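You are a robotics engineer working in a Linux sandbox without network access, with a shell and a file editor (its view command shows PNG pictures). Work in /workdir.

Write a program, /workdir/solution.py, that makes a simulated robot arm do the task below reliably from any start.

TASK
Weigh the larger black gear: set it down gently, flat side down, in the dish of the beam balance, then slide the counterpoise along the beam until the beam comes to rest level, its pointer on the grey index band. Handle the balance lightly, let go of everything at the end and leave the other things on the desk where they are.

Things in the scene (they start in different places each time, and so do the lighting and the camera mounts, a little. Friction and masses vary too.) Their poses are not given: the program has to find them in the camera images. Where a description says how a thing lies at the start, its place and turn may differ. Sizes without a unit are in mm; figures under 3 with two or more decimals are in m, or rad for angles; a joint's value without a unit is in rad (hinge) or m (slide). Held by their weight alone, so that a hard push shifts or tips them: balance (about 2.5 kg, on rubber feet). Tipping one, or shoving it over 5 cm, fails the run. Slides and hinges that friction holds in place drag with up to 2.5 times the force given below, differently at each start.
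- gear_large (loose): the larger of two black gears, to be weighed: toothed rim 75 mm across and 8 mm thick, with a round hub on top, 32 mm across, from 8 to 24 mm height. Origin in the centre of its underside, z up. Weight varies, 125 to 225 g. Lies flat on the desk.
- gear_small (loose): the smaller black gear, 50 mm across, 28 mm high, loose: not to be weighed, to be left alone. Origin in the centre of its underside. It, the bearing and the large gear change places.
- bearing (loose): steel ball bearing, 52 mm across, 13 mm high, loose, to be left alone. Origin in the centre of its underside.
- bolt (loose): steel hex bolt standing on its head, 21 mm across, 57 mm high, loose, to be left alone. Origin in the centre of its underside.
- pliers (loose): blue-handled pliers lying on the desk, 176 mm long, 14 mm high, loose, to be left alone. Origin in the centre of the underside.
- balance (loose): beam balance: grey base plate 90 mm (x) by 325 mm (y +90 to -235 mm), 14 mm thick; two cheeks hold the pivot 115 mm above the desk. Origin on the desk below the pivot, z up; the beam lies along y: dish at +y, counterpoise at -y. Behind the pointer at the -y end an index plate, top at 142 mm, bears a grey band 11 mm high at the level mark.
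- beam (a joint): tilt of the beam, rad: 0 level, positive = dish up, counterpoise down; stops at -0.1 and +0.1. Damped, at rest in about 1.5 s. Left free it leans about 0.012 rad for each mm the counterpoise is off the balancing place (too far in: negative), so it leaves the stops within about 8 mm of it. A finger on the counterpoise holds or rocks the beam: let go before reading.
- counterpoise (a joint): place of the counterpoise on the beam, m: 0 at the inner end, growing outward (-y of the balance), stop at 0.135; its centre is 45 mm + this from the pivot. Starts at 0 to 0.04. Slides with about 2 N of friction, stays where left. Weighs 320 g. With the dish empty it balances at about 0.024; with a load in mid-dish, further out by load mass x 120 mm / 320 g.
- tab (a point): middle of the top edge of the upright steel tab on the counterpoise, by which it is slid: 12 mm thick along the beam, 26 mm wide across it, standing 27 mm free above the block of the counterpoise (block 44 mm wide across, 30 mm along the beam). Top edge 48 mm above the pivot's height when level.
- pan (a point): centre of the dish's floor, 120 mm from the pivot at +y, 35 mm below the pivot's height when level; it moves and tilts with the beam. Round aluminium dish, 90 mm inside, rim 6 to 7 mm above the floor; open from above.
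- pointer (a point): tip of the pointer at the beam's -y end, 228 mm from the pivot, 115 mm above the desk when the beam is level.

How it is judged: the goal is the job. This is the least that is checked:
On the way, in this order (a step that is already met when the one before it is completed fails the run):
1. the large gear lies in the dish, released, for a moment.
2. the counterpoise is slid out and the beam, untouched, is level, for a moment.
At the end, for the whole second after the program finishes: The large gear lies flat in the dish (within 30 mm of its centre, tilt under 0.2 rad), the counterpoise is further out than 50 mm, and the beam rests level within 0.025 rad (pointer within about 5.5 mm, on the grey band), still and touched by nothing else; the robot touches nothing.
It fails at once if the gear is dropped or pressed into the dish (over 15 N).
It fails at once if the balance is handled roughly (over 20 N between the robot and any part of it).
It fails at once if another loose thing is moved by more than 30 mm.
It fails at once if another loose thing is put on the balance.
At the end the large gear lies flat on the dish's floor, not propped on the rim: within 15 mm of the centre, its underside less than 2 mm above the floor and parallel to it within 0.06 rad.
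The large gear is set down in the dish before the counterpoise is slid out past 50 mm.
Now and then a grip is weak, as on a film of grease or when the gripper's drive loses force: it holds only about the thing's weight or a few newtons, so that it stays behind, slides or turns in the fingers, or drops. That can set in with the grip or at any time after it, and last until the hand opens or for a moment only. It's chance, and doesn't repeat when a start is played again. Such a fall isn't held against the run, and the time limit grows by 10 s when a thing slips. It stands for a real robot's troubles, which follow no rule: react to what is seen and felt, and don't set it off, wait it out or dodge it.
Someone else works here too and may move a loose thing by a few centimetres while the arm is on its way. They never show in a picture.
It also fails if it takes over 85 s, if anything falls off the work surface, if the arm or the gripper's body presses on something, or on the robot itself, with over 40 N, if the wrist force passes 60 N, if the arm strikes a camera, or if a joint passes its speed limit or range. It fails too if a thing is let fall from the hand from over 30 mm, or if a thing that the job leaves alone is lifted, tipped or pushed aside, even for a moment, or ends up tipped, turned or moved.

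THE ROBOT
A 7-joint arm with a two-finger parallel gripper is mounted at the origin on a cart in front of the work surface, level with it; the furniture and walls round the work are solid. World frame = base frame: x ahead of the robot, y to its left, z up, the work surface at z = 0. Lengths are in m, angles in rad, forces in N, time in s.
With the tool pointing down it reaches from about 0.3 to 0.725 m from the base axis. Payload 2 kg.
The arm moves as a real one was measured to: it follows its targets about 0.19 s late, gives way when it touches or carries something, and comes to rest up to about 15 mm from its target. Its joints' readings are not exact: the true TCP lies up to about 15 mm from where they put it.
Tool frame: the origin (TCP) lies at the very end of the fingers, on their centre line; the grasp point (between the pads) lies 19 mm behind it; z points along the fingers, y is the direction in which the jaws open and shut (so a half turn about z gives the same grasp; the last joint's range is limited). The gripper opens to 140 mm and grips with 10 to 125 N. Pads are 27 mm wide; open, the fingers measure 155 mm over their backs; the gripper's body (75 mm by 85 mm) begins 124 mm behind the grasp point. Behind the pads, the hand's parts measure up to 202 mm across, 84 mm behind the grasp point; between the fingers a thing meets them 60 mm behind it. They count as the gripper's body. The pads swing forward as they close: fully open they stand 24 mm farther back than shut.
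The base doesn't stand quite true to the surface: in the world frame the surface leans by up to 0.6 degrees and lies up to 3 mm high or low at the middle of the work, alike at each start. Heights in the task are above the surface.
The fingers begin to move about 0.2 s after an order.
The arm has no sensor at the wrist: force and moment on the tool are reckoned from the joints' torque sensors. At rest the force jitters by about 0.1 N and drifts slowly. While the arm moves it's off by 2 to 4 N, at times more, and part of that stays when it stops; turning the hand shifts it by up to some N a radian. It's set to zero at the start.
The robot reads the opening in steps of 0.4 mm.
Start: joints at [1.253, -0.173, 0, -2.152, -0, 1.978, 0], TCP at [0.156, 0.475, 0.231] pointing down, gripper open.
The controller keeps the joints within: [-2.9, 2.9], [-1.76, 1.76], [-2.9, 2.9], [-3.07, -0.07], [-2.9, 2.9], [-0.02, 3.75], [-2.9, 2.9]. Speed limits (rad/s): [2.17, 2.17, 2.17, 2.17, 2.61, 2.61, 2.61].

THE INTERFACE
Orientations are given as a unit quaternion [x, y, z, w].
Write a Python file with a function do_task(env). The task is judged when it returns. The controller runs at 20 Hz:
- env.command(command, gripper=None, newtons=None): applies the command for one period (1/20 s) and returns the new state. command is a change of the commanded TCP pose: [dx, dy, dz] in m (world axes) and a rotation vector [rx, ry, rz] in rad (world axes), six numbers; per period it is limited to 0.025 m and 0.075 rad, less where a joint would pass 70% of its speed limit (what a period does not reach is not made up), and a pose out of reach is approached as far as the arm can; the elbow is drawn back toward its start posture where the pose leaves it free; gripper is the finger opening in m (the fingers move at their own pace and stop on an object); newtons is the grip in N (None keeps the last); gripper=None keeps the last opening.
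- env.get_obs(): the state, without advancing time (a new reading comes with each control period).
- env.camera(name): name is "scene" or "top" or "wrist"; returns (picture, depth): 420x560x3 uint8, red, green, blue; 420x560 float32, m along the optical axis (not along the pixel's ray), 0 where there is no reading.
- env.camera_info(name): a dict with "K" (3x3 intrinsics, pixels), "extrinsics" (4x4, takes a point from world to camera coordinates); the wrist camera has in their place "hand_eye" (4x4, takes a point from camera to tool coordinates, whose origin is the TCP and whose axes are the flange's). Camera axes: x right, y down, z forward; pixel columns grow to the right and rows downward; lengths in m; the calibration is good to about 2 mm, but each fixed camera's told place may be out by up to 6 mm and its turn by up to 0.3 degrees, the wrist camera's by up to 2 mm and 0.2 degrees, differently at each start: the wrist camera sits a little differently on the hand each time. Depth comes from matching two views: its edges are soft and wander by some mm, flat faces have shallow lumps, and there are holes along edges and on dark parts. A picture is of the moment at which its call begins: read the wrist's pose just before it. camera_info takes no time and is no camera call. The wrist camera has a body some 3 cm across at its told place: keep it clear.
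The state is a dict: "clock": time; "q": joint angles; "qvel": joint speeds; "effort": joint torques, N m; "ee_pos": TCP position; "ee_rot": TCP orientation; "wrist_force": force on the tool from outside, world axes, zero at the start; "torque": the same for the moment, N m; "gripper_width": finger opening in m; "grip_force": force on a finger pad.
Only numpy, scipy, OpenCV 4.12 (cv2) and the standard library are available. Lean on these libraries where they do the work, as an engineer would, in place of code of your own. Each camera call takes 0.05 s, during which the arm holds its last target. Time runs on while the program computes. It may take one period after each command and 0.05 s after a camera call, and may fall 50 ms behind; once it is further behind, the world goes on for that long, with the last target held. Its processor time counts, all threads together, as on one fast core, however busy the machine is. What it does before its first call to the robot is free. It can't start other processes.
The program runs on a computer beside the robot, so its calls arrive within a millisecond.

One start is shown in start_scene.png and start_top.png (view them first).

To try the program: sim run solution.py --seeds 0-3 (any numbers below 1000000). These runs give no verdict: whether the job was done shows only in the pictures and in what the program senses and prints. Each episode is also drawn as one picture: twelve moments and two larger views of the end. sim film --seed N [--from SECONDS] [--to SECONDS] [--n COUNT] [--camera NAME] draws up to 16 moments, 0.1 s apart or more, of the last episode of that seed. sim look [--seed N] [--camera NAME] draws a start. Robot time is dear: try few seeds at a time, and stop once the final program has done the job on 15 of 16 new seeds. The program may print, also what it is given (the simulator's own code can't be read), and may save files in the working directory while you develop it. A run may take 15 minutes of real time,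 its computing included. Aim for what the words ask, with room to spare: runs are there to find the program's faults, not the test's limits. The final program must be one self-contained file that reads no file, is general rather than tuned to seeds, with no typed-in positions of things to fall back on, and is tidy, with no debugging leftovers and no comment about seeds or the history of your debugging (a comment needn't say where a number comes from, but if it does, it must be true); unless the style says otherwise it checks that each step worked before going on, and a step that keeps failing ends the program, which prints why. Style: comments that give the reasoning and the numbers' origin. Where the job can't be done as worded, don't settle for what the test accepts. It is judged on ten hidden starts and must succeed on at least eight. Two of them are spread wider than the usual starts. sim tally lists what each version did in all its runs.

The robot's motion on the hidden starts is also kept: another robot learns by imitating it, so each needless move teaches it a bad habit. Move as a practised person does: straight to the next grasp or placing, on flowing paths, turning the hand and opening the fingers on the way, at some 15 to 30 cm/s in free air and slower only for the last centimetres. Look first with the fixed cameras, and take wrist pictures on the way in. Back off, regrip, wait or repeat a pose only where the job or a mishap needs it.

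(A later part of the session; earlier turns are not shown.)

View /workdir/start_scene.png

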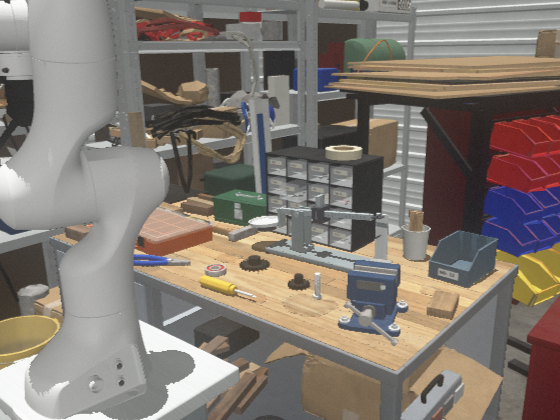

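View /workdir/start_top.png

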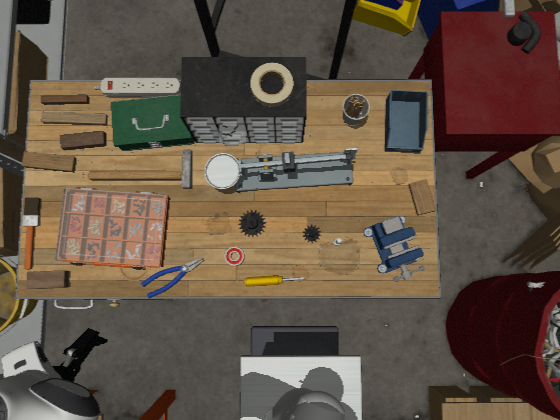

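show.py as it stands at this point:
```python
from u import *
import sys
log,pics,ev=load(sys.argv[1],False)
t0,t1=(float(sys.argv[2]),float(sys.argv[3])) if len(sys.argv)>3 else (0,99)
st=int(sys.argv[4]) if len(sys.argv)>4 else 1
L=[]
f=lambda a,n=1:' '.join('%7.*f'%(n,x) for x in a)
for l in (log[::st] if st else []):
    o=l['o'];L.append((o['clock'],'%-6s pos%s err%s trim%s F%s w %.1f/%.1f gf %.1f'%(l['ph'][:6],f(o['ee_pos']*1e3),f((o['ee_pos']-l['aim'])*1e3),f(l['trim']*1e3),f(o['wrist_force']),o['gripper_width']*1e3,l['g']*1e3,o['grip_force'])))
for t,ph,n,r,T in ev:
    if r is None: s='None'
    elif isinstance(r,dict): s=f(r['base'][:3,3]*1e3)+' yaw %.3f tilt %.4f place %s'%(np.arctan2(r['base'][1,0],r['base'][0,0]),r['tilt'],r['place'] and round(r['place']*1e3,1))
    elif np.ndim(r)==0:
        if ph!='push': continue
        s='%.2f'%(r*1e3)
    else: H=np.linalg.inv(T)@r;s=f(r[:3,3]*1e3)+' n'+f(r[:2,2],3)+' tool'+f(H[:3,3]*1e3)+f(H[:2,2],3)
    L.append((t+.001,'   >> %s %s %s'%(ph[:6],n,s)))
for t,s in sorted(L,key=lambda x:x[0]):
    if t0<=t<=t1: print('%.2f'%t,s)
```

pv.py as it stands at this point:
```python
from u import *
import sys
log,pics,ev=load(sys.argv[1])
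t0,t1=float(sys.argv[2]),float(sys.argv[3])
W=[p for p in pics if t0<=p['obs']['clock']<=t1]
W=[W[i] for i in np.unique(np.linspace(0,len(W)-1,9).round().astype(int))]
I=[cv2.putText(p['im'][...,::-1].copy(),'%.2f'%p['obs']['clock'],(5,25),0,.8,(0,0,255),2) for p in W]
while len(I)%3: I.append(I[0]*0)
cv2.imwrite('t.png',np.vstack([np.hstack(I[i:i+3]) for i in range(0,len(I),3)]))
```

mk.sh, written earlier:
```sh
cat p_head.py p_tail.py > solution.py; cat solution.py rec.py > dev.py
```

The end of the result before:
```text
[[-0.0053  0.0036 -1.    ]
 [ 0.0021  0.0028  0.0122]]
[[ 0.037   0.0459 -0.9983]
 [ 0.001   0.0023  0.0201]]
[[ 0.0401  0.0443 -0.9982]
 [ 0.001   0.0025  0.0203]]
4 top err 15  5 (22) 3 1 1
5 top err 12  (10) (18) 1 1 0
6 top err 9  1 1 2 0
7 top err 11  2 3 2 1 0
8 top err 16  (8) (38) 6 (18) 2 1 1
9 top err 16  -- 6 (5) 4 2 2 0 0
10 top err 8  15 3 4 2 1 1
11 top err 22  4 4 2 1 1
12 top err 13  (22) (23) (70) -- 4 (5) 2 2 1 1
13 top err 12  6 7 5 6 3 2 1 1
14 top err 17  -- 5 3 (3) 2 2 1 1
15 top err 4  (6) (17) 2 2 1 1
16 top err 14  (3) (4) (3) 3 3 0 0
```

```bash
cd /workdir; 
cat dev.py > fa.py; cat >> fa.py <<'E'
_w=Job.watch_carry;done=[]
def w(s,search):
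    r=_w(s,search)
    if not done and s.arm.position[2]>.10: done.append(1);raise Mishap("INJECTED shift")
    return r
Job.watch_carry=w
_f=Job.gear_lies_flat;n=[]
def f(s,v):
    r=_f(s,v)
    if not n or s.arm.now<n[0]+4.0: n.append(s.arm.now);return False
    return r
Job.gear_lies_flat=f
E
cat dev.py > fb.py; cat >> fb.py <<'E'
T=[]
def inject(j,ph,g,n):
    if ph=='carry_to_dish' and not T and np.linalg.norm((j.arm.position-j.balance.pan()[:3,3])[:2])<.16 and j.arm.position[2]>.09: T.append(j.arm.now)
    return (0.04 if T and j.arm.now<T[0]+.25 else g),n
E
cat dev.py > fc.py; cat >> fc.py <<'E'
T=[]
def inject(j,ph,g,n):
    if ph=='carry_to_dish' and not T and np.linalg.norm((j.arm.position-j.balance.pan()[:3,3])[:2])<.035: T.append(j.arm.now)
    return (0.04 if T and j.arm.now<T[0]+.25 else g),n
E
sim run fa.py --seeds 16;sim run fb.py --seeds 17;sim run fc.py --seeds 18
```

```text
seed 16: ran (31.83 s, 0.43 s of it while the program computed)
  peaks (forces smoothed over 0.04 s; joint_speed as a share of its limit): {'wrist_N': 5.71, 'joint_speed': 0.48}; upsets: ['gear_large was moved 20 mm at 2.3 s']
  printed:
    5.5 s: INJECTED shift
    13.2 s: the gear does not lie flat in the dish
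    23.0 s: counterpoise at 81.3 mm, beam at -0.100 rad
    26.3 s: counterpoise at 97.8 mm, beam at +0.083 rad
    29.5 s: counterpoise at 92.3 mm, beam at +0.009 rad
    Done at 30.4 s: the beam rests at +0.010 rad
    log 17
seed 16 drawn, picture: /workdir/pics/film_20_16.png
1 run
seed 17: ran (19.62 s, 0.33 s of it while the program computed)
  peaks (forces smoothed over 0.04 s; joint_speed as a share of its limit): {'wrist_N': 5.29, 'joint_speed': 0.4}
  printed:
    4.6 s: the gear slipped out of the fingers
    15.0 s: counterpoise at 79.7 mm, beam at -0.100 rad
    17.3 s: counterpoise at 91.7 mm, beam at +0.012 rad
    Done at 18.2 s: the beam rests at +0.010 rad
    log 18
seed 17 drawn, picture: /workdir/pics/film_21_17.png
1 run
seed 18: ran (17.55 s, 0.55 s of it while the program computed)
  peaks (forces smoothed over 0.04 s; joint_speed as a share of its limit): {'wrist_N': 5.77, 'joint_speed': 0.43}; upsets: ['gear_large was moved 35 mm at 1.7 s']
  printed:
    5.6 s: the gear slipped out of the fingers
    11.1 s: counterpoise at 80.6 mm, beam at -0.100 rad
    13.2 s: counterpoise at 94.9 mm, beam at -0.044 rad
    15.2 s: counterpoise at 97.8 mm, beam at -0.008 rad
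    Done at 16.1 s: the beam rests at -0.009 rad
    log 19
seed 18 drawn, picture: /workdir/pics/film_22_18.png
1 run
```

```bash
cd /workdir; f(){ python3 show.py $@ | grep -v "counterpoise_pl" | cut -c1-140; echo; }; f 17 5.4 8.6 3; f 17 12.3 19 4; f 19 5.3 8 3; python3 pv.py 19 5 8
```

View /workdir/t.png

```text
5.42 carry_ pos  508.7   -68.8   105.2 err    1.1   -34.4   -10.5 trim   -8.9     1.5     4.3 F   -2.4    -2.1    -0.8 w 28.2/0.0 gf 29.2
5.48    >> carry_ fit_gear   510.1   -64.0    95.5 n -0.019   0.021 tool    1.3     1.5    11.5 -0.010   0.004
5.48    >> carry_ fit_balance   619.4    81.8     8.1 yaw 0.368 tilt -0.1000 place None
5.62 put_ba pos  508.8   -31.9   112.6 err    1.2    -5.8    -4.2 trim   -9.2    -3.0     6.3 F   -3.4     2.2    -1.4 w 28.2/0.0 gf 29.2
5.78 put_ba pos  509.0   -18.7   116.2 err    1.7    20.4     3.1 trim   -3.2    -8.2     1.6 F   -3.1     2.4    -1.5 w 28.2/0.0 gf 29.2
5.92 put_ba pos  505.9   -34.0   114.2 err   -0.7    24.9    11.1 trim   -0.3    -1.5    -1.2 F   -2.4     3.3    -1.6 w 28.2/0.0 gf 29.2
6.08 put_ba pos  503.3   -57.4   107.3 err   -2.6    11.6    16.4 trim    1.8     4.4    -1.8 F   -2.8     0.5    -1.0 w 28.2/0.0 gf 29.2
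6.22 put_ba pos  503.5   -69.2    95.2 err   -1.7     4.9    27.2 trim    2.0     3.7    -1.7 F   -3.8     0.1    -1.1 w 28.2/0.0 gf 29.2
6.38 put_ba pos  504.5   -72.2    75.7 err   -0.1     3.4    32.1 trim    1.2     2.1    -1.2 F   -3.9     0.1    -0.4 w 28.2/0.0 gf 29.2
6.53 put_ba pos  502.7   -75.3    50.6 err   -1.5     0.5    20.6 trim    1.9     2.4    -0.7 F   -2.6     1.0    -1.8 w 28.2/0.0 gf 29.2
6.67 put_ba pos  501.1   -76.9    31.3 err   -3.0    -1.0     8.1 trim    3.3     3.2     1.1 F   -3.3     1.0    -2.7 w 28.2/0.0 gf 29.2
6.83 put_ba pos  501.2   -75.8    22.4 err   -2.8     0.0     2.6 trim    3.5     2.4     1.9 F   -3.2     0.3    -2.0 w 28.2/0.0 gf 29.2
6.97 put_ba pos  501.7   -75.2    20.4 err   -2.2     0.6     1.3 trim    3.6     1.1     0.8 F   -3.2     0.4    -1.0 w 28.2/0.0 gf 29.2
7.12 put_ba pos  502.2   -75.8    20.1 err   -1.8    -0.0     1.0 trim    3.5     0.7    -0.1 F   -2.9     0.4    -1.3 w 28.2/0.0 gf 29.2
7.28 put_ba pos  502.4   -75.8    19.6 err   -1.5    -0.0     0.5 trim    3.5    -0.1     0.2 F   -3.0     0.2    -1.6 w 28.2/58.0 gf 29.2
7.42 put_ba pos  502.6   -75.2    19.4 err   -1.4     0.5     0.3 trim    3.7    -1.3     0.5 F   -2.9     0.3     0.3 w 38.4/58.0 gf 0.0
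7.53    >> put_ba fit_gear   503.3   -76.6     7.4 n -0.010   0.008 tool   -0.0     1.3    12.1 -0.018   0.003
7.62 pick_g pos  503.5   -75.2    19.5 err    0.3     0.6     0.1 trim    4.0    -1.7     1.0 F   -3.1     0.3     0.1 w 58.1/58.0 gf 0.0
7.78 pick_g pos  504.5   -74.9    19.7 err    1.4     1.6     0.3 trim    2.6    -1.9     2.6 F   -2.8     0.7     0.1 w 58.1/0.0 gf 0.0
7.92 pick_g pos  505.6   -76.3    19.9 err    2.5     0.3     0.5 trim    1.0    -2.5     2.4 F   -1.9     0.5    -0.3 w 58.1/0.0 gf 0.0
8.07 pick_g pos  505.8   -77.5    20.3 err    2.7    -1.0     0.9 trim    0.5    -2.2     2.4 F   -1.4    -0.1    -0.8 w 28.2/0.0 gf 29.2
8.13    >> carry_ fit_gear   504.8   -79.3     7.5 n -0.013   0.006 tool   -1.4     1.5    12.9 -0.011   0.003
8.28 carry_ pos  505.7   -77.3    20.3 err    2.7    -0.8    -9.6 trim   -7.1    -1.5     6.3 F   -2.0     0.7    -1.7 w 28.2/0.0 gf 29.3
8.38    >> carry_ fit_gear   504.1   -78.6     8.9 n -0.015   0.011 tool   -1.9     1.2    12.8 -0.013  -0.001
8.47 carry_ pos  504.5   -76.4    27.4 err    1.8    -0.2   -33.0 trim   -3.4    -2.5     9.2 F   -4.0     1.6    -3.4 w 28.2/0.0 gf 29.2

12.32 go_to_ pos  585.6   193.2    89.4 err    1.1    -0.8   -10.4 trim   -7.4     1.8     6.5 F   -3.3     1.1    -0.1 w 58.1/58.0 gf 0.0
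12.43    >> go_to_ fit_balance   626.0    83.2     9.1 yaw 0.362 tilt -0.0997 place None
12.43    >> go_to_ fit_gear   584.0   190.3    76.8 n -0.053   0.095 tool   -3.3     0.9    15.4 -0.023   0.000
12.57 go_to_ pos  586.1   194.6   105.6 err    2.0     1.7   -35.1 trim   -6.8     2.0     7.5 F   -2.6     1.1    -1.9 w 58.1/58.0 gf 0.0
12.68    >> go_to_ fit_balance   626.3    82.7     9.2 yaw 0.361 tilt -0.0981 place None
12.68    >> go_to_ fit_gear   583.8   189.9    76.9 n -0.054   0.094 tool   -2.4    -1.1    44.5 -0.023  -0.000
12.82 go_to_ pos  586.2   190.8   152.6 err   -1.6    10.8   -22.8 trim   -7.0     1.9     4.6 F   -2.1     0.4     0.5 w 58.1/58.0 gf 0.0
12.93    >> go_to_ fit_balance   626.4    81.7     9.2 yaw 0.361 tilt -0.0990 place None
12.93    >> go_to_ fit_gear   584.3   189.2    76.8 n -0.052   0.098 tool   -2.4   -12.4    92.0 -0.010  -0.017
13.07 go_to_ pos  590.5   173.5   184.6 err  -11.8    34.0   -12.7 trim   -7.2     2.1     1.5 F   -3.0     1.3    -0.1 w 58.1/58.0 gf 0.0
13.18    >> go_to_ fit_balance   626.1    81.4     9.3 yaw 0.365 tilt -0.1004 place 10.7
13.18    >> go_to_ fit_gear   585.0   188.8    76.8 n -0.054   0.100 tool    0.5   -40.0   111.0 -0.008  -0.040
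13.32 recove pos  605.5   126.0   199.9 err   -4.1     6.5    -2.8 trim   -6.1     1.5     4.0 F   -2.3    -0.4     0.7 w 58.1/58.0 gf 0.0
13.33    >> recove fit_gear   583.9   187.6    76.4 n -0.054   0.099 tool   -0.5   -71.9   119.7 -0.007  -0.057
13.33    >> recove fit_balance   625.4    80.6     9.0 yaw 0.363 tilt -0.1000 place 11.1
13.33    >> recove fit_gear   583.9   187.6    76.4 n -0.054   0.099 tool   -0.5   -71.9   119.7 -0.007  -0.057
13.57 pick_g pos  610.3   113.4   204.7 err    8.4   -22.2     6.7 trim   -8.9     5.4    -0.1 F   -0.5    -1.8     2.1 w 58.1/58.0 gf 0.0
13.58    >> pick_g fit_gear   583.5   187.2    76.1 n -0.049   0.099 tool   -1.7   -83.9   125.1  0.002  -0.067
13.82 pick_g pos  597.8   144.2   196.6 err    9.7   -27.1    11.8 trim    0.6    -8.2     1.8 F   -3.3    -0.4    -0.4 w 58.1/58.0 gf 0.0
13.83    >> pick_g fit_gear   585.3   188.3    76.4 n -0.049   0.096 tool    4.9   -50.7   118.2 -0.007  -0.065
14.07 pick_g pos  587.5   173.9   182.7 err    6.0   -20.2    26.0 trim    3.5    -1.5    -5.0 F   -2.4    -1.5     1.6 w 58.1/58.0 gf 0.0
14.08    >> pick_g fit_gear   584.4   190.1    76.7 n -0.049   0.093 tool    7.1   -22.6   104.6 -0.002  -0.036
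14.32 pick_g pos  582.2   197.2   147.9 err   -0.2     3.6    30.6 trim    3.5    -5.8    -2.6 F   -1.8     1.5     0.6 w 58.1/58.0 gf 0.0
14.33    >> pick_g fit_gear   584.5   190.6    76.9 n -0.053   0.094 tool   -0.8    -0.2    71.3 -0.002  -0.013
14.57 pick_g pos  583.1   191.6   110.1 err   -0.4    -0.7    14.2 trim    3.1    -2.5    -1.2 F   -1.8    -1.2    -0.3 w 58.1/58.0 gf 0.0
14.58    >> pick_g fit_gear   583.6   191.7    76.8 n -0.050   0.094 tool    2.1    -2.8    33.2 -0.005  -0.001
14.82 pick_g pos  583.2   191.2    93.9 err    0.1    -1.4     4.4 trim    3.4    -2.8    -1.2 F   -1.2    -0.6     0.8 w 58.1/58.0 gf 0.0
15.03 pick_g pos  583.6   191.2    90.7 err    0.5    -1.5     2.0 trim    2.6    -1.8    -2.6 F   -1.0    -0.3     1.2 w 58.1/0.0 gf 0.0
15.22 pick_g pos  583.6   190.7    89.6 err    0.5    -2.0     0.9 trim    1.9    -0.0    -2.7 F   -1.1    -0.3     1.4 w 35.6/0.0 gf 0.5
15.33    >> carry_ fit_gear   586.9   190.1    77.0 n -0.050   0.093 tool    1.6     2.0    12.9 -0.007   0.002
15.33    >> carry_ spot_balance   626.3    85.5     9.0 yaw 0.425 tilt -0.1000 place None
15.33    >> carry_ fit_balance   625.4    84.4     9.0 yaw 0.361 tilt -0.0984 place None
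15.53 carry_ pos  583.7   191.1    89.7 err    1.3    -4.8   -15.6 trim   -4.8     2.6     4.4 F   -1.4    -0.3     2.1 w 27.8/0.0 gf 29.5
15.58    >> carry_ fit_gear   586.9   190.3    77.3 n -0.054   0.095 tool    1.7     1.9    12.9 -0.008  -0.001
15.58    >> carry_ fit_balance   625.5    84.4     9.1 yaw 0.360 tilt -0.0996 place None
15.78 carry_ pos  583.1   195.3   103.0 err    2.6    -2.2   -15.2 trim   -5.2     3.0     8.9 F   -2.3    -0.2    -2.9 w 27.8/0.0 gf 29.2
15.83    >> carry_ fit_gear   585.3   195.6    95.7 n -0.049   0.092 tool    1.7     0.9    12.9 -0.006  -0.002
15.83    >> carry_ fit_balance   625.9    83.8     9.2 yaw 0.361 tilt -0.0986 place None
16.02 carry_ pos  583.7   199.2   119.1 err    2.7     4.3    14.6 trim   -3.6     3.3    -4.1 F   -2.5    -0.4    -0.5 w 27.8/0.0 gf 29.2
16.08    >> carry_ fit_gear   585.0   197.2   104.1 n -0.051   0.085 tool    1.9     0.9    12.8 -0.007   0.003
16.08    >> carry_ fit_balance   626.0    83.4     9.3 yaw 0.360 tilt -0.1004 place None
16.27 set_do pos  577.5   192.0   100.2 err   -3.9    -1.8     2.3 trim    2.8     3.5     0.5 F   -2.2    -0.3    -2.2 w 27.8/0.0 gf 29.2
16.33    >> set_do fit_gear   579.7   189.2    84.7 n -0.034   0.094 tool    1.4     1.3    13.0 -0.005   0.003
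16.33    >> set_do fit_balance   625.9    83.3     9.3 yaw 0.361 tilt -0.0996 place None
16.52 set_do pos  577.4   192.1    94.9 err   -4.2    -1.7    -1.3 trim    4.3     3.1     1.8 F   -1.9     0.5    -2.1 w 27.8/0.0 gf 29.2
16.58    >> set_do fit_gear   580.0   191.2    82.6 n -0.037   0.097 tool    1.8     1.0    12.8 -0.006   0.001
16.58    >> set_do fit_balance   625.9    83.4     9.2 yaw 0.362 tilt -0.1006 place None
16.77 set_do pos  578.8   193.2    95.5 err   -2.5    -0.4     3.2 trim    4.6     3.0     0.2 F   -2.4     0.3    -1.6 w 27.8/0.0 gf 29.2
16.98 set_do pos  579.8   192.5    92.6 err   -1.5    -1.0     2.3 trim    4.4     3.6     0.0 F   -2.6    -0.1    -1.1 w 27.8/0.0 gf 29.2
17.18 set_do pos  579.8   192.7    89.5 err   -1.5    -0.8     1.3 trim    4.9     3.3     0.8 F   -3.2     0.7     1.2 w 27.8/0.0 gf 29.6
17.38 set_do pos  579.9   192.7    89.5 err    0.0     0.0     0.0 trim    4.2     2.7     0.2 F   -3.6     0.5     0.4 w 27.8/58.0 gf 29.4
17.57 go_to_ pos  580.7   192.6    89.7 err    1.1    -0.6    -5.7 trim   -3.5    -0.1     4.7 F   -2.4     0.2     0.2 w 58.1/58.0 gf 0.0
17.73    >> go_to_ fit_balance   625.9    83.1     9.2 yaw 0.362 tilt -0.0961 place None
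17.73    >> go_to_ fit_gear   581.9   191.3    76.8 n -0.049   0.094 tool   -0.4     0.1    15.7 -0.011  -0.000
17.82 go_to_ pos  582.9   193.6   100.8 err    3.6    -0.1   -29.6 trim   -4.0     4.2     8.3 F   -2.4     0.3    -1.5 w 58.1/58.0 gf 0.0
17.98    >> go_to_ fit_balance   626.1    83.1     9.3 yaw 0.360 tilt -0.0998 place None
18.07 go_to_ pos  582.9   193.7   142.9 err   -1.0     9.2   -27.5 trim   -6.0     4.0     7.2 F   -2.5     0.9     1.1 w 58.1/58.0 gf 0.0
18.23    >> go_to_ fit_balance   626.6    81.9     9.4 yaw 0.361 tilt -0.0995 place None
18.32 go_to_ pos  587.3   180.8   181.4 err  -10.5    30.3   -12.6 trim   -5.0     0.5     2.0 F   -2.8     0.5     0.7 w 58.1/58.0 gf 0.0
18.48    >> go_to_ fit_balance   626.1    81.5     9.3 yaw 0.363 tilt -0.1015 place 10.9
18.57 go_to_ pos  602.1   136.7   197.6 err  -13.3    32.9    -9.3 trim   -4.7     4.7     3.8 F   -2.6    -0.9    -0.2 w 58.1/58.0 gf 0.0
18.73    >> go_to_ fit_balance   625.1    80.4     8.8 yaw 0.363 tilt -0.1000 place 11.9
18.82 go_to_ pos  618.1    90.6   211.8 err  -13.9    32.7     6.3 trim    5.3     8.9    -2.2 F   -3.1     0.0     0.5 w 58.1/58.0 gf 0.0
18.98    >> go_to_ fit_balance   624.1    79.0     8.4 yaw 0.363 tilt -0.1004 place 12.9

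5.33 carry_ pos  608.4   232.8   135.7 err  -24.9     0.3     7.7 trim   18.7     6.2    -0.2 F    2.9    -0.6    -1.4 w 28.2/0.0 gf 29.2
5.43    >> carry_ fit_gear   624.7   230.0   116.9 n -0.021   0.098 tool    1.4    -0.3    12.6 -0.007   0.004
5.43    >> carry_ fit_balance   639.8   106.9     9.6 yaw 0.013 tilt 0.0164 place None
5.59 carry_ pos  633.6   228.1   120.3 err   -1.8    -1.7    -1.2 trim   16.5     6.4     1.8 F    2.2    -0.7    -0.8 w 38.7/40.0 gf 0.0
5.69    >> recove fit_gear None
5.69    >> recove spot_gear   636.0   222.3    78.1 n -0.013   0.004 tool    0.5     1.7    41.8 -0.002   0.103
5.69    >> recove fit_gear   635.8   221.3    77.7 n -0.017   0.098 tool    0.3     2.7    42.3 -0.005   0.009
5.86 recove pos  634.7   229.4   119.5 err   -0.2     1.0     0.1 trim   16.9     7.8     3.9 F    1.3    -0.0    -0.4 w 54.2/58.0 gf 0.0
5.91    >> recove fit_gear   636.2   221.1    77.5 n -0.015   0.100 tool    0.9     4.0    42.7 -0.002   0.007
5.91    >> recove fit_balance   639.7   106.3     9.4 yaw 0.011 tilt -0.0986 place None
5.91    >> recove fit_gear   636.2   221.1    77.5 n -0.015   0.100 tool    0.9     4.0    42.7 -0.002   0.007
6.12 go_to_ pos  634.5   230.0   119.5 err   -0.1    -0.2    -6.8 trim   12.2     2.6     7.8 F    1.2    -0.2    -0.5 w 58.1/58.0 gf 0.0
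6.27 go_to_ pos  633.7   229.5   123.1 err   -0.7    -1.6   -21.1 trim    9.8     2.0    10.7 F    2.1     0.2    -2.6 w 58.1/58.0 gf 0.0
6.27    >> go_to_ fit_balance   640.0   106.5     9.5 yaw 0.013 tilt -0.0979 place None
6.47 go_to_ pos  631.8   230.0   146.7 err   -2.9     3.6   -29.1 trim   10.1     5.0     9.3 F    1.7     0.6    -1.7 w 58.1/58.0 gf 0.0
6.52    >> go_to_ fit_balance   640.1   106.3     9.5 yaw 0.012 tilt -0.0987 place None
6.67 go_to_ pos  634.0   225.5   180.4 err   -1.6    16.0    -8.4 trim    2.2     7.4     1.5 F    3.2     0.2     1.3 w 58.1/58.0 gf 0.0
6.77    >> go_to_ fit_balance   640.3   105.7     9.4 yaw 0.015 tilt -0.0997 place None
6.87 go_to_ pos  634.8   206.9   192.4 err   -1.5    34.4    -6.4 trim    7.2    10.3     0.3 F    1.5     1.4     0.3 w 58.1/58.0 gf 0.0
7.02 go_to_ pos  634.7   181.9   195.7 err   -2.0    41.9    -9.2 trim    9.1    10.1     4.0 F    1.0     2.1     0.1 w 58.1/58.0 gf 0.0
7.02    >> go_to_ fit_balance   639.7   105.2     9.3 yaw 0.015 tilt -0.1001 place 24.3
7.22 go_to_ pos  637.5   135.8   206.4 err    0.2    43.1    -2.9 trim    7.9    13.3     2.4 F    1.1     1.9     0.9 w 58.1/58.0 gf 0.0
7.27    >> go_to_ fit_balance   638.7   104.7     8.9 yaw 0.014 tilt -0.1001 place 25.3
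7.42 go_to_ pos  637.0    88.7   211.5 err   -0.2    32.0    11.5 trim    8.6    15.8     0.7 F    1.8    -0.6     0.7 w 58.1/58.0 gf 0.0
7.52    >> go_to_ fit_balance   637.5   104.0     8.4 yaw 0.015 tilt -0.0999 place 26.5
7.62 go_to_ pos  635.7    56.0   200.6 err   -1.1    14.5    19.4 trim   11.0    14.9     0.1 F    2.6    -0.1     0.4 w 58.1/58.0 gf 0.0
7.77 go_to_ pos  634.1    44.7   186.8 err   -2.5     5.8    14.9 trim   14.0    14.1    -0.2 F    2.4    -0.5     0.3 w 58.1/58.0 gf 0.0
7.92 go_to_ pos  632.5    40.8   175.4 err   -4.0     2.6     8.5 trim   17.0    12.8    -1.2 F    1.8     0.3     1.1 w 58.1/58.0 gf 0.0
```

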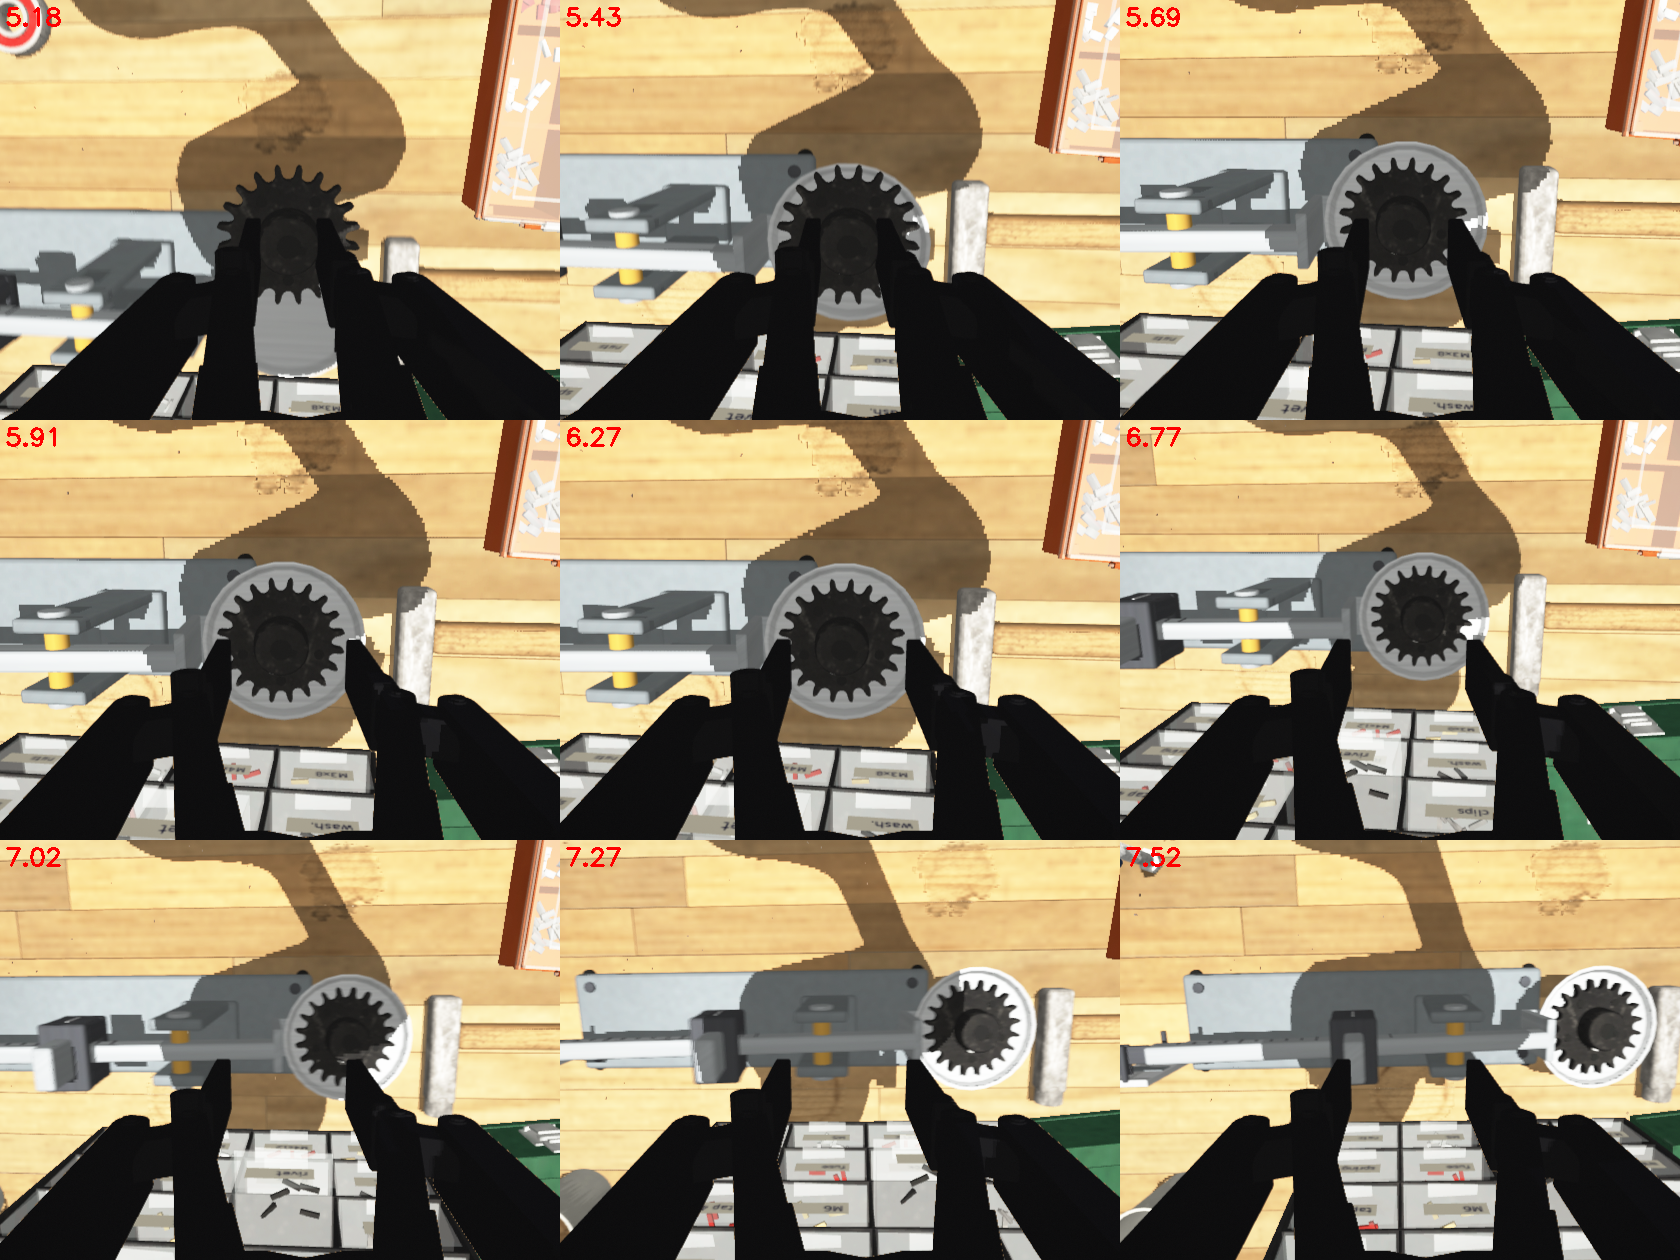

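```bash
cd /workdir && sh mk.sh && cat -n p_head.py
```

```bash
cd /workdir && cat -n p_tail.py | sed -n 1,380p
```

```bash
cd /workdir && cat -n p_tail.py | sed -n 381,900p; sim tally
```

```text
     1	"""Weigh the large gear on the beam balance.
     2	
     3	1. The overhead camera finds the gear and the balance; wrist pictures taken on the way in
     4	   refine both. They are read in the frame of the arm's own joint readings, so the up to
     5	   15 mm by which those are wrong drops out.
     6	2. The gear is taken by its hub, brought to the dish low and from the front, and lowered
     7	   until the dish rests on its stop and carries it.
     8	3. The counterpoise is pushed along by its tab, which stands loosely between the jaws. After
     9	   each push the jaws open and the wrist camera reads the tilt of the free beam, which tells
    10	   how far to push next.
    11	
    12	Units are m, rad, N and s. Sizes come from the task sheet unless marked "measured", which
    13	means read off wrist camera depth pictures or the arm's own readings during development.
    14	"""
    15	from collections import deque
    16	
    17	import cv2
    18	import numpy as np
    19	from scipy.interpolate import BSpline
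    20	from scipy.optimize import least_squares
    21	from scipy.spatial.transform import Rotation
    22	
    23	cv2.setNumThreads(1)            # processor time of all threads counts against the clock
    24	
    25	PERIOD = 0.05
    26	UP = np.array([0.0, 0.0, 1.0])
    27	
    28	# Gear, in its own frame (origin in the centre of the underside).
    29	GEAR_RADIUS, RIM_TOP = 0.0375, 0.008
    30	HUB_RADIUS, HUB_TOP = 0.016, 0.024
    31	TEETH_MEAN_RADIUS = 0.034       # measured: mean radius of the toothed outline
    32	
    33	# Balance frame: origin on the desk below the pivot, dish at +y.
    34	PIVOT_HEIGHT, BEAM_STOP = 0.115, 0.1
    35	PLATE_TOP = 0.014
    36	CHEEK_TOP = 0.125               # measured
    37	# Beam frame: origin at the pivot, tilting with the beam.
    38	BEAM_TOP, BEAM_HALF_WIDTH = 0.008, 0.006    # measured
    39	PAN = np.array([0.0, 0.120, -0.035])
    40	DISH_OUTER_RADIUS = 0.048       # measured
    41	DISH_RIM = 0.007
    42	TAB_TOP, BLOCK_TOP, TAB_HALF_THICKNESS = 0.048, 0.021, 0.006
    43	INNER_END = 0.045               # pivot to counterpoise when its place is 0
    44	
    45	
    46	class Failure(Exception):
    47	    """A step could not be done; the message says why."""
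    48	
    49	
    50	class Mishap(Failure):
    51	    """Something went wrong that another try may mend."""
    52	
    53	
    54	# ---------------------------------------------------------------------------- geometry
    55	
    56	def frame(rotation, origin):
    57	    pose = np.eye(4)
    58	    pose[:3, :3], pose[:3, 3] = rotation.as_matrix(), origin
    59	    return pose
    60	
    61	
    62	def out_of(pose, points):
    63	    """Points given in the frame `pose`, expressed in its parent."""
    64	    points = np.asarray(points)
    65	    if points.ndim == 3:        # a whole picture: OpenCV does that several times faster
    66	        return cv2.transform(points, pose[:3])
    67	    return points @ pose[:3, :3].T + pose[:3, 3]
    68	
    69	
    70	def into(pose, points):
    71	    """Points given in the parent, expressed in the frame `pose`."""
    72	    return out_of(np.linalg.inv(pose), points)
    73	
    74	
    75	def about(axis, angle):
    76	    return Rotation.from_euler(axis, angle)
    77	
    78	
    79	def tool_pose(state):
    80	    return frame(Rotation.from_quat(state["ee_rot"]), state["ee_pos"])
    81	
    82	
    83	def leaning(normal):
    84	    """The smallest rotation that takes the z axis to `normal`."""
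    85	    return Rotation.align_vectors([normal], [UP])[0]
    86	
    87	
    88	def angle_between(a, b):
    89	    return float(np.arccos(np.clip(a @ b, -1.0, 1.0)))
    90	
    91	
    92	def box_distance(points, centre, half):
    93	    """Signed distance of points from an axis-parallel box of any dimension."""
    94	    over = np.abs(points - centre) - half
    95	    return np.linalg.norm(np.maximum(over, 0), axis=-1) + np.minimum(over.max(axis=-1), 0)
    96	
    97	
    98	def fit_linear(inputs, values, inliers, floor):
    99	    """Fit values = inputs . slope + offset, shedding outliers. Returns (coefficients, inliers)."""
   100	    design = np.column_stack([inputs, np.ones(len(values))])
   101	    for _ in range(5):
   102	        coefficients = np.linalg.lstsq(design[inliers], values[inliers], rcond=None)[0]
   103	        miss = np.abs(values - design @ coefficients)
   104	        inliers = miss < max(floor, 3.0 * np.median(miss[inliers]))     # about 2 sigma
   105	    return coefficients, inliers
   106	
   107	
   108	def grow(mask, size):
   109	    return cv2.dilate(mask.astype(np.uint8), np.ones((size, size), np.uint8)) > 0
   110	
   111	
   112	# ---------------------------------------------------------------------------- pictures
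   113	
   114	class View:
   115	    """One picture as 3-D points, together with the desk plane that it shows."""
   116	
   117	    def __init__(self, picture, depth, info, state, step):
   118	        on_wrist = "hand_eye" in info
   119	        self.time = state["clock"]
   120	        self.tool = tool_pose(state)
   121	        camera = self.tool @ info["hand_eye"] if on_wrist else np.linalg.inv(info["extrinsics"])
   122	
   123	        depth = np.where(depth > 0, depth, cv2.medianBlur(depth, 5))[::step[0], ::step[1]]
   124	        k = info["K"]
   125	        down = ((np.arange(depth.shape[0]) * step[0] - k[1, 2]) / k[1, 1]).astype(np.float32)
   126	        right = ((np.arange(depth.shape[1]) * step[1] - k[0, 2]) / k[0, 0]).astype(np.float32)
   127	        self.points = out_of(camera, cv2.merge([right * depth, down[:, None] * depth, depth]))
   128	        self.valid = depth > 0
   129	        if on_wrist:
   130	            # Leave out the fingers: 27 mm wide with 19 mm knuckles (measured), plus a margin.
   131	            x, y, z = cv2.split(into(self.tool, self.points))
   132	            beside_gap = (np.abs(y) > state["gripper_width"] / 2 - 0.003) | (z < -0.06)
   133	            slim = (np.abs(y) < state["gripper_width"] / 2 + 0.011) | (z < -0.06)
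   134	            fingers = self.valid & beside_gap & slim & (np.abs(x) < 0.024) & (z < 0.002)
   135	            self.valid &= ~grow(fingers, 3)
   136	        # Soft edges leave points hanging in the air; they show as big steps between pixels.
   137	        jump = cv2.morphologyEx(depth, cv2.MORPH_GRADIENT, np.ones((3, 3), np.uint8))
   138	        self.solid = self.valid & (jump < 0.04 * depth)
   139	
   140	        sparse = self.points[::3, ::4]
   141	        x, y, z = cv2.split(sparse)
   142	        low = self.solid[::3, ::4] & (np.abs(z) < 0.03) & (x > 0.33) & (x < 0.8) & (np.abs(y) < 0.5)
   143	        sample = sparse[low]
   144	        if len(sample) < 200:
   145	            raise Failure("the desk is not in the picture")
   146	        level = np.percentile(sample[:, 2], 35)     # things lie on the desk, never under it
   147	        (sx, sy, z0), _ = fit_linear(sample[:, :2], sample[:, 2],
   148	                                     np.abs(sample[:, 2] - level) < 0.007, 0.0015)
   149	        normal = np.array([-sx, -sy, 1.0])
   150	        self.desk = frame(leaning(normal / np.linalg.norm(normal)), [0, 0, z0])
   151	
   152	        # Black means far darker than the wood and, unlike wood in shadow, not brown.
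   153	        red, _, blue = cv2.split(picture[::step[0], ::step[1]].astype(np.float32))
   154	        wood = np.percentile(red[::3, ::4][low], 75)
   155	        self.black = (np.maximum(red, blue) < 0.5 * wood) & (np.abs(red - blue) < 0.25 * red + 6)
   156	
   157	    def hide(self, gear):
   158	        """Leave out the gear in the hand, so that it is not taken for the dish."""
   159	        x, y, z = cv2.split(into(gear, self.points))
   160	        clear = ~grow(self.valid & (cv2.magnitude(x, y) < GEAR_RADIUS + 0.002) & (z > 0.002), 3)
   161	        self.valid, self.solid = self.valid & clear, self.solid & clear
   162	
   163	    def outline(self, height, low, high):
   164	        """Pixels at which a face lying between two heights ends and the ground drops away."""
   165	        face = self.valid & (height > low) & (height < high)
   166	        inner = cv2.erode(face.astype(np.uint8), np.ones((3, 3), np.uint8))   # sheds soft edges
   167	        return face & grow(inner, 3) & grow(self.valid & (height <= low), 3)
   168	
   169	
   170	class HeightMap:
   171	    """A view seen from straight above, in square cells on the desk."""
   172	
   173	    CELL = 0.003
   174	    CORNER = np.array([0.28, -0.45])    # the part of the desk within the arm's reach
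   175	    SHAPE = (180, 320)
   176	
   177	    def __init__(self, view):
   178	        points = into(view.desk, view.points)[view.solid]
   179	        i, j, inside = self.cells(points[:, :2])
   180	        order = np.flatnonzero(inside)
   181	        order = order[np.argsort(points[order, 2])]         # the highest point is written last
   182	        self.height = np.full(self.SHAPE, np.nan, np.float32)
   183	        self.height[i[order], j[order]] = points[order, 2]
   184	        self.black = np.zeros(self.SHAPE, bool)
   185	        self.black[i[order], j[order]] = view.black[view.solid][order]
   186	        self.seen = np.isfinite(self.height)
   187	
   188	    def cells(self, xy):
   189	        i, j = np.moveaxis(np.rint((xy - self.CORNER) / self.CELL).astype(int), -1, 0)
   190	        inside = (i >= 0) & (i < self.SHAPE[0]) & (j >= 0) & (j < self.SHAPE[1])
   191	        return i * inside, j * inside, inside
   192	
   193	    def at(self, xy):
   194	        i, j, inside = self.cells(xy)
   195	        return np.where(inside, self.height[i, j], np.nan)
   196	
   197	    def places(self):
   198	        return np.moveaxis(np.indices(self.SHAPE), 0, -1) * self.CELL + self.CORNER
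   199	
   200	    def ring_mean(self, values, inner, outer):
   201	        """For every cell, the mean of `values` over a ring round it; NaN if under 30% was seen."""
   202	        reach = int(outer / self.CELL)
   203	        radius = np.hypot(*np.mgrid[-reach:reach + 1, -reach:reach + 1]) * self.CELL
   204	        ring = ((radius >= inner) & (radius <= outer)).astype(np.float32)
   205	        total = cv2.filter2D(np.where(self.seen, values, 0).astype(np.float32), -1, ring)
   206	        count = cv2.filter2D(self.seen.astype(np.float32), -1, ring)
   207	        return np.where(count > 0.3 * ring.sum(), total / np.maximum(count, 1), np.nan)
   208	
   209	
   210	# ---------------------------------------------------------------------------- the gear
   211	
   212	def spot_gear(view):
   213	    """Rough pose of the large gear, or None: a black disc of its size with a raised hub."""
   214	    grid = HeightMap(view)
   215	    # The ring from 22 to 31 mm is solid on the large gear and mostly desk on the small one.
   216	    core = grid.ring_mean(grid.black, 0.0, 0.020)
   217	    rim = grid.ring_mean(grid.black, 0.022, 0.031)
   218	    around = grid.ring_mean(grid.black, 0.039, 0.048)
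   219	    hub_height = grid.ring_mean(grid.height, 0.0, 0.013)
   220	    rim_height = grid.ring_mean(grid.height, 0.021, 0.030)
   221	    rise = hub_height - rim_height                          # 16 mm when it stands upright
   222	    roughness = grid.ring_mean(grid.height ** 2, 0.021, 0.030) - rim_height ** 2
   223	    possible = ((core > 0.7) & (rim > 0.7) & (rise > 0.007) & (rise < 0.024)
   224	                & (roughness < 0.010 ** 2) & (hub_height < 0.13))
   225	    score = np.where(possible & np.isfinite(around), rim - 0.5 * around + 30 * rise, -np.inf)
   226	    best = np.unravel_index(np.argmax(score), score.shape)
   227	    if not np.isfinite(score[best]):
   228	        return None
   229	    place = np.append(grid.places()[best], rim_height[best] - RIM_TOP)
   230	    return view.desk @ frame(Rotation.identity(), place)
   231	
   232	
   233	def fit_gear(view, guess):
   234	    """Exact pose of the gear from a wrist view and a guess good to 2 cm, or None."""
   235	    # Begin from the middle of the hub's top, the highest black face near the guess. That finds
   236	    # the gear even if it has been nudged aside or has slid down in the fingers.
   237	    points = into(guess, view.points)
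   238	    near = points[view.solid & view.black & (np.abs(points[..., 2] - 0.012) < 0.022)
   239	                  & (cv2.magnitude(points[..., 0], points[..., 1]) < GEAR_RADIUS)]
   240	    if len(near) < 100:
   241	        return None
   242	    top = near[np.abs(near[:, 2] - np.percentile(near[:, 2], 93)) < 0.005]
   243	    pose = guess @ frame(Rotation.identity(), np.median(top, axis=0) - HUB_TOP * UP)
   244	
   245	    for slack in (0.007, 0.003):
   246	        points = into(pose, view.points)
   247	        radius = cv2.magnitude(points[..., 0], points[..., 1])
   248	        web = points[view.solid & view.black & (radius > HUB_RADIUS + 0.004) & (radius < 0.030)
   249	                     & (np.abs(points[..., 2] - RIM_TOP) < slack + 0.003)]
   250	        if len(web) < 40:
   251	            return None
   252	        (sx, sy, z0), _ = fit_linear(web[:, :2], web[:, 2], np.ones(len(web), bool), 0.001)
   253	        normal = np.array([-sx, -sy, 1.0]) / np.linalg.norm([sx, sy, 1.0])
   254	        pose = pose @ frame(leaning(normal), [0, 0, z0 - RIM_TOP])
   255	
   256	        points = into(pose, view.points)
   257	        radius, height = cv2.magnitude(points[..., 0], points[..., 1]), points[..., 2]
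   258	        hub = points[view.outline(height, HUB_TOP - 0.005, HUB_TOP + 0.004)
   259	                     & (np.abs(radius - HUB_RADIUS) < slack + 0.001), :2]
   260	        teeth = points[view.outline(height, RIM_TOP - 0.004, RIM_TOP + 0.003)
   261	                       & (np.abs(radius - TEETH_MEAN_RADIUS) < slack + 0.004), :2]
   262	        if len(hub) < 10 or len(teeth) < 20:
   263	            return None
   264	
   265	        def miss(centre):
   266	            # The teeth scatter by 3 mm round their circle, so they count for less.
   267	            return np.concatenate([np.linalg.norm(hub - centre, axis=1) - HUB_RADIUS,
   268	                                   0.4 * (np.linalg.norm(teeth - centre, axis=1) - TEETH_MEAN_RADIUS)])
   269	
   270	        fit = least_squares(miss, np.zeros(2), loss="soft_l1", f_scale=0.001, x_scale=0.01, max_nfev=5)
   271	        pose = pose @ frame(Rotation.identity(), np.append(fit.x, 0.0))
   272	
   273	    # A true fit has hub, and nothing else, in the middle, and the gear's web all round it.
   274	    on_hub = np.abs(height[view.solid & (radius < HUB_RADIUS - 0.004)] - HUB_TOP) < 0.004
   275	    on_web = np.abs(height[view.solid & (radius > 0.021) & (radius < 0.028)] - RIM_TOP) < 0.004
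   276	    true_fit = on_hub.sum() > 0.85 * len(on_hub) and on_web.sum() > 0.8 * len(on_web)
   277	    return pose if true_fit and np.median(np.abs(fit.fun)) < 0.002 else None
   278	
   279	
   280	# ---------------------------------------------------------------------------- the balance
   281	
   282	class Balance:
   283	    """Pose of the balance's base, tilt of its beam and place of its counterpoise."""
   284	
   285	    def __init__(self, base, tilt):
   286	        self.base, self.tilt = base, tilt
   287	        self.place = None       # None where the picture does not show the tab
   288	        self.pinned = False     # whether the picture fixed the base in every direction
   289	
   290	    def beam(self, tilt=None):
   291	        return self.base @ frame(about("x", self.tilt if tilt is None else tilt), PIVOT_HEIGHT * UP)
   292	
   293	    def pan(self, tilt=None):
   294	        return self.beam(tilt) @ frame(Rotation.identity(), PAN)
   295	
   296	    def yaw(self):
   297	        return float(np.arctan2(self.base[1, 0], self.base[0, 0]))
   298	
   299	
   300	def balance_probes():
   301	    """Rows (x, y, lowest, highest): where the balance's top lies, at any tilt of the beam."""
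   302	    on_plate, on_desk = (0.008, 0.022), (-1.0, 0.007)
   303	    probes = []
   304	    for angle in np.linspace(0, 2 * np.pi, 20, endpoint=False):
   305	        c, s = np.cos(angle), np.sin(angle)
   306	        probes += [(r * c, PAN[1] + r * s, 0.055, 0.112) for r in (0.025, 0.040)]     # dish
   307	        if s > -0.5:
   308	            probes.append((0.055 * c, PAN[1] + 0.055 * s, -1.0, 0.050))               # round it
   309	    for y in np.arange(-0.22, 0.061, 0.02):
   310	        probes += [(x, y, 0.100, 0.180) for x in (-0.003, 0.003)]                     # beam
   311	        probes += [(x, y, *on_plate) for x in (-0.040, -0.030, 0.039)]
   312	        probes += [(x, y, *on_desk) for x in (-0.051, 0.051)]
   313	    for x in (-0.018, 0.018):
   314	        probes += [(x, y, 0.115, 0.135) for y in (-0.013, -0.005, 0.005, 0.013)]      # cheeks
   315	        probes += [(x, y, 0.008, 0.030) for y in (0.024, 0.035, 0.050)]
   316	    for x in (-0.041, -0.035, -0.029, -0.023):                                        # plate's ends
   317	        probes += [(x, y, *on_plate) for y in (-0.230, -0.225)] + [(x, y, *on_desk) for y in (-0.241, -0.247)]
   318	    return np.array(probes)
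   319	
   320	
   321	PROBES = balance_probes()
   322	
   323	
   324	def best_match(grid, dishes, yaws):
   325	    """Of the given places of the dish and yaws, the pair that best explains the height map.
   326	
   327	    Returns (place, yaw, score); a probe that agrees scores 1, one that does not -1, one unseen 0.
   328	    """
   329	    best = (None, None, -np.inf)
   330	    for yaw in yaws:
   331	        offsets = (PROBES[:, :2] - PAN[:2]) @ about("z", yaw).as_matrix()[:2, :2].T
   332	        height = grid.at(dishes[:, None] + offsets)
   333	        agrees = (height > PROBES[:, 2]) & (height < PROBES[:, 3])
   334	        score = 2 * agrees.sum(axis=1) - np.isfinite(height).sum(axis=1)
   335	        if score.max() > best[2]:
   336	            best = (dishes[np.argmax(score)], yaw, score.max())
   337	    return best
   338	
   339	
   340	def spot_balance(view, near=None):
   341	    """Rough state of the balance, or None. Searches the whole desk, or 5 cm round `near`."""
   342	    grid = HeightMap(view)
   343	
   344	    def square(reach, step):
   345	        """Offsets on a grid, nearest first, so that a tie goes to the smallest."""
   346	        offsets = np.mgrid[-reach:reach + 1e-6:step, -reach:reach + 1e-6:step].reshape(2, -1).T
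   347	        return offsets[np.argsort(np.linalg.norm(offsets, axis=1))]
   348	
   349	    if near is None:
   350	        raised = (grid.height > 0.055) & (grid.height < 0.112)
   351	        dishlike = grid.ring_mean(raised, 0, 0.042) - grid.ring_mean(raised, 0.054, 0.066)
   352	        dish = grid.places()[np.unravel_index(np.nanargmax(dishlike), grid.SHAPE)]
   353	        dish, yaw, _ = best_match(grid, dish + square(0.006, 0.006), np.arange(-np.pi, np.pi, 0.04))
   354	    else:
   355	        dish = into(view.desk, out_of(near.base, [0, PAN[1], 0]))[:2]
   356	        dish, yaw, _ = best_match(grid, dish + square(0.054, 0.006),
   357	                                  near.yaw() + np.array([0, -0.05, 0.05, -0.1, 0.1]))
   358	    dish, yaw, score = best_match(grid, dish + square(0.006, 0.002),
   359	                                  yaw + np.array([0, -0.012, 0.012, -0.025, 0.025]))
   360	    if score < (80 if near is None else 15):    # the fingers hide most of it from the wrist camera
   361	        return None
   362	    base = view.desk @ frame(about("z", yaw), np.append(dish, 0) - about("z", yaw).apply([0, PAN[1], 0]))
   363	    tilt = near.tilt if near is not None else dish_tilt(view, base)
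   364	    return None if tilt is None else Balance(base, tilt)
   365	
   366	
   367	def dish_tilt(view, base):
   368	    """Rough tilt of the beam from the height of the empty dish's floor, or None."""
   369	    x, y, z = into(base, view.points[view.solid]).T
   370	    floor = (np.hypot(x, y - PAN[1]) < 0.038) & (z > 0.055) & (z < 0.105)
   371	    if floor.sum() < 50:
   372	        return None
   373	    tilt = np.median((z[floor] - PIVOT_HEIGHT - PAN[2]) / y[floor])
   374	    return float(np.clip(tilt, -BEAM_STOP, BEAM_STOP))
   375	
   376	
   377	def beam_tilt(view, base):
   378	    """Tilt of the beam against the desk from the points on its top face, or None."""
   379	    x, y, z = cv2.split(into(base, view.points))
   380	    z = z - PIVOT_HEIGHT
   381	    strip = (view.solid & (np.abs(x) < BEAM_HALF_WIDTH) & (y > -0.195) & (y < 0.058)
   382	             & (np.abs(z - BEAM_TOP) < 0.003 + 1.1 * BEAM_STOP * np.abs(y)))
   383	    y, z = y[strip], z[strip]
   384	    if len(y) < 60:
   385	        return None
   386	    # The top passes just over the pivot, so a vote among slopes separates it from the counterpoise.
   387	    slopes = np.arange(-0.11, 0.111, 0.005)
   388	    agree = np.abs(z - BEAM_TOP - slopes[:, None] * y) < 0.002
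   389	    voters = agree[np.argmax(agree.sum(axis=1))]
   390	    if voters.sum() < 60 or np.ptp(y[voters]) < 0.06:
   391	        return None
   392	    (slope, _), _ = fit_linear(y, z, voters, 0.001)
   393	    return float(np.arctan(slope))
   394	
   395	
   396	def counterpoise_place(view, beam):
   397	    """Place of the counterpoise, or None. Read from the ends of its block's front ledge,
   398	    which sticks out past the fingers and so stays in sight during a push."""
   399	    x, y, z = cv2.split(into(beam, view.points))
   400	    y = y[view.valid & (x > -0.022) & (x < -0.015) & (np.abs(z - BLOCK_TOP) < 0.004)
   401	          & (y < -0.025) & (y > -0.2)]
   402	    if len(y) < 25:
   403	        return None
   404	    outer, inner = np.percentile(y[np.abs(y - np.median(y)) < 0.019], [5, 95])
   405	    return -(outer + inner) / 2 - INNER_END if inner - outer > 0.024 else None
   406	
   407	
   408	def fit_balance(view, guess, slacks=(0.007, 0.003)):
   409	    """Exact state of the balance from a wrist view and a guess good to some mm, or None.
   410	
   411	    The edges of base plate, cheeks, beam and dish are laid on their outlines in the picture.
   412	    """
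   413	    x, y, _ = into(view.desk, guess.base[:3, 3])
   414	    params = np.array([x, y, guess.yaw()])
   415	
   416	    def base_at(p):
   417	        return view.desk @ frame(about("z", p[2]), [p[0], p[1], 0])
   418	
   419	    # Signed distances from each part's outline as the camera shows it (measured; the soft
   420	    # edges take about 1.4 mm off each side of the base plate).
   421	    def plate(p):
   422	        return box_distance(p[:, :2], [0, -0.0725], [0.0437, 0.161])
   423	
   424	    def cheeks(p):
   425	        return box_distance(np.abs(p[:, :2]), [0.0185, 0], [0.0035, 0.0175])
   426	
   427	    def bar(p):
   428	        hanger = box_distance(p[:, :2], [0, 0.0657], [0.0145, 0.0035])
   429	        beam = box_distance(p[:, :2], [0, -0.069], [BEAM_HALF_WIDTH, 0.135])
   430	        return np.where(p[:, 1] > -0.195, np.minimum(hanger, beam), 1.0)
   431	
   432	    def dish(p):
   433	        return np.hypot(p[:, 0], p[:, 1] - PAN[1]) - DISH_OUTER_RADIUS
   434	
   435	    for slack in slacks:
   436	        tilt = beam_tilt(view, base_at(params))
   437	        found = Balance(base_at(params), guess.tilt if tilt is None else tilt)
   438	        edges = []
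   439	        for pose, parts in ((found.base, [(plate, PLATE_TOP - 0.004, PLATE_TOP + 0.004),
   440	                                          (cheeks, CHEEK_TOP - 0.005, CHEEK_TOP + 0.003)]),
   441	                            (found.beam(), [(bar, BEAM_TOP - 0.005, BEAM_TOP + 0.003),
   442	                                            (dish, PAN[2] - 0.003, PAN[2] + DISH_RIM + 0.003)])):
   443	            points = into(pose, view.points)
   444	            for distance, low, high in parts:
   445	                edge = points[view.outline(points[..., 2], low, high)]
   446	                edge = edge[np.abs(distance(edge)) < slack].astype(float)
   447	                edges.append((distance, edge))
   448	        if sum(len(edge) for _, edge in edges) < 60:
   449	            return None
   450	
   451	        def miss(move):
   452	            # A small shift and turn of the base; the beam's tilt of 0.1 at most hardly alters it.
   453	            turn = about("z", move[2]).as_matrix()
   454	            misses = [np.clip(distance((edge - [move[0], move[1], 0]) @ turn), -0.01, 0.01)
   455	                      for distance, edge in edges]
   456	            return np.concatenate(misses + [move * [1.0, 1.0, 0.1]])   # holds what is not seen
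   457	
   458	        fit = least_squares(miss, np.zeros(3), loss="soft_l1", f_scale=0.0007,
   459	                            x_scale=[0.01, 0.01, 0.1], max_nfev=5)
   460	        params = params + np.append(about("z", params[2]).apply([*fit.x[:2], 0])[:2], fit.x[2])
   461	
   462	    # The long edges alone leave the place along the beam open. It is fixed if enough of the
   463	    # points that fit would object to a shift along it.
   464	    fitting, shifted = np.abs(miss(fit.x)), np.abs(miss(fit.x + [0, 0.004, 0]))
   465	    found.pinned = np.sum((fitting < 0.0015) & (shifted > 0.0025)) >= 6
   466	    found.base, tilt = base_at(params), beam_tilt(view, base_at(params))
   467	    if tilt is not None:
   468	        found.tilt = tilt
   469	        found.place = counterpoise_place(view, found.beam())
   470	    return found
```

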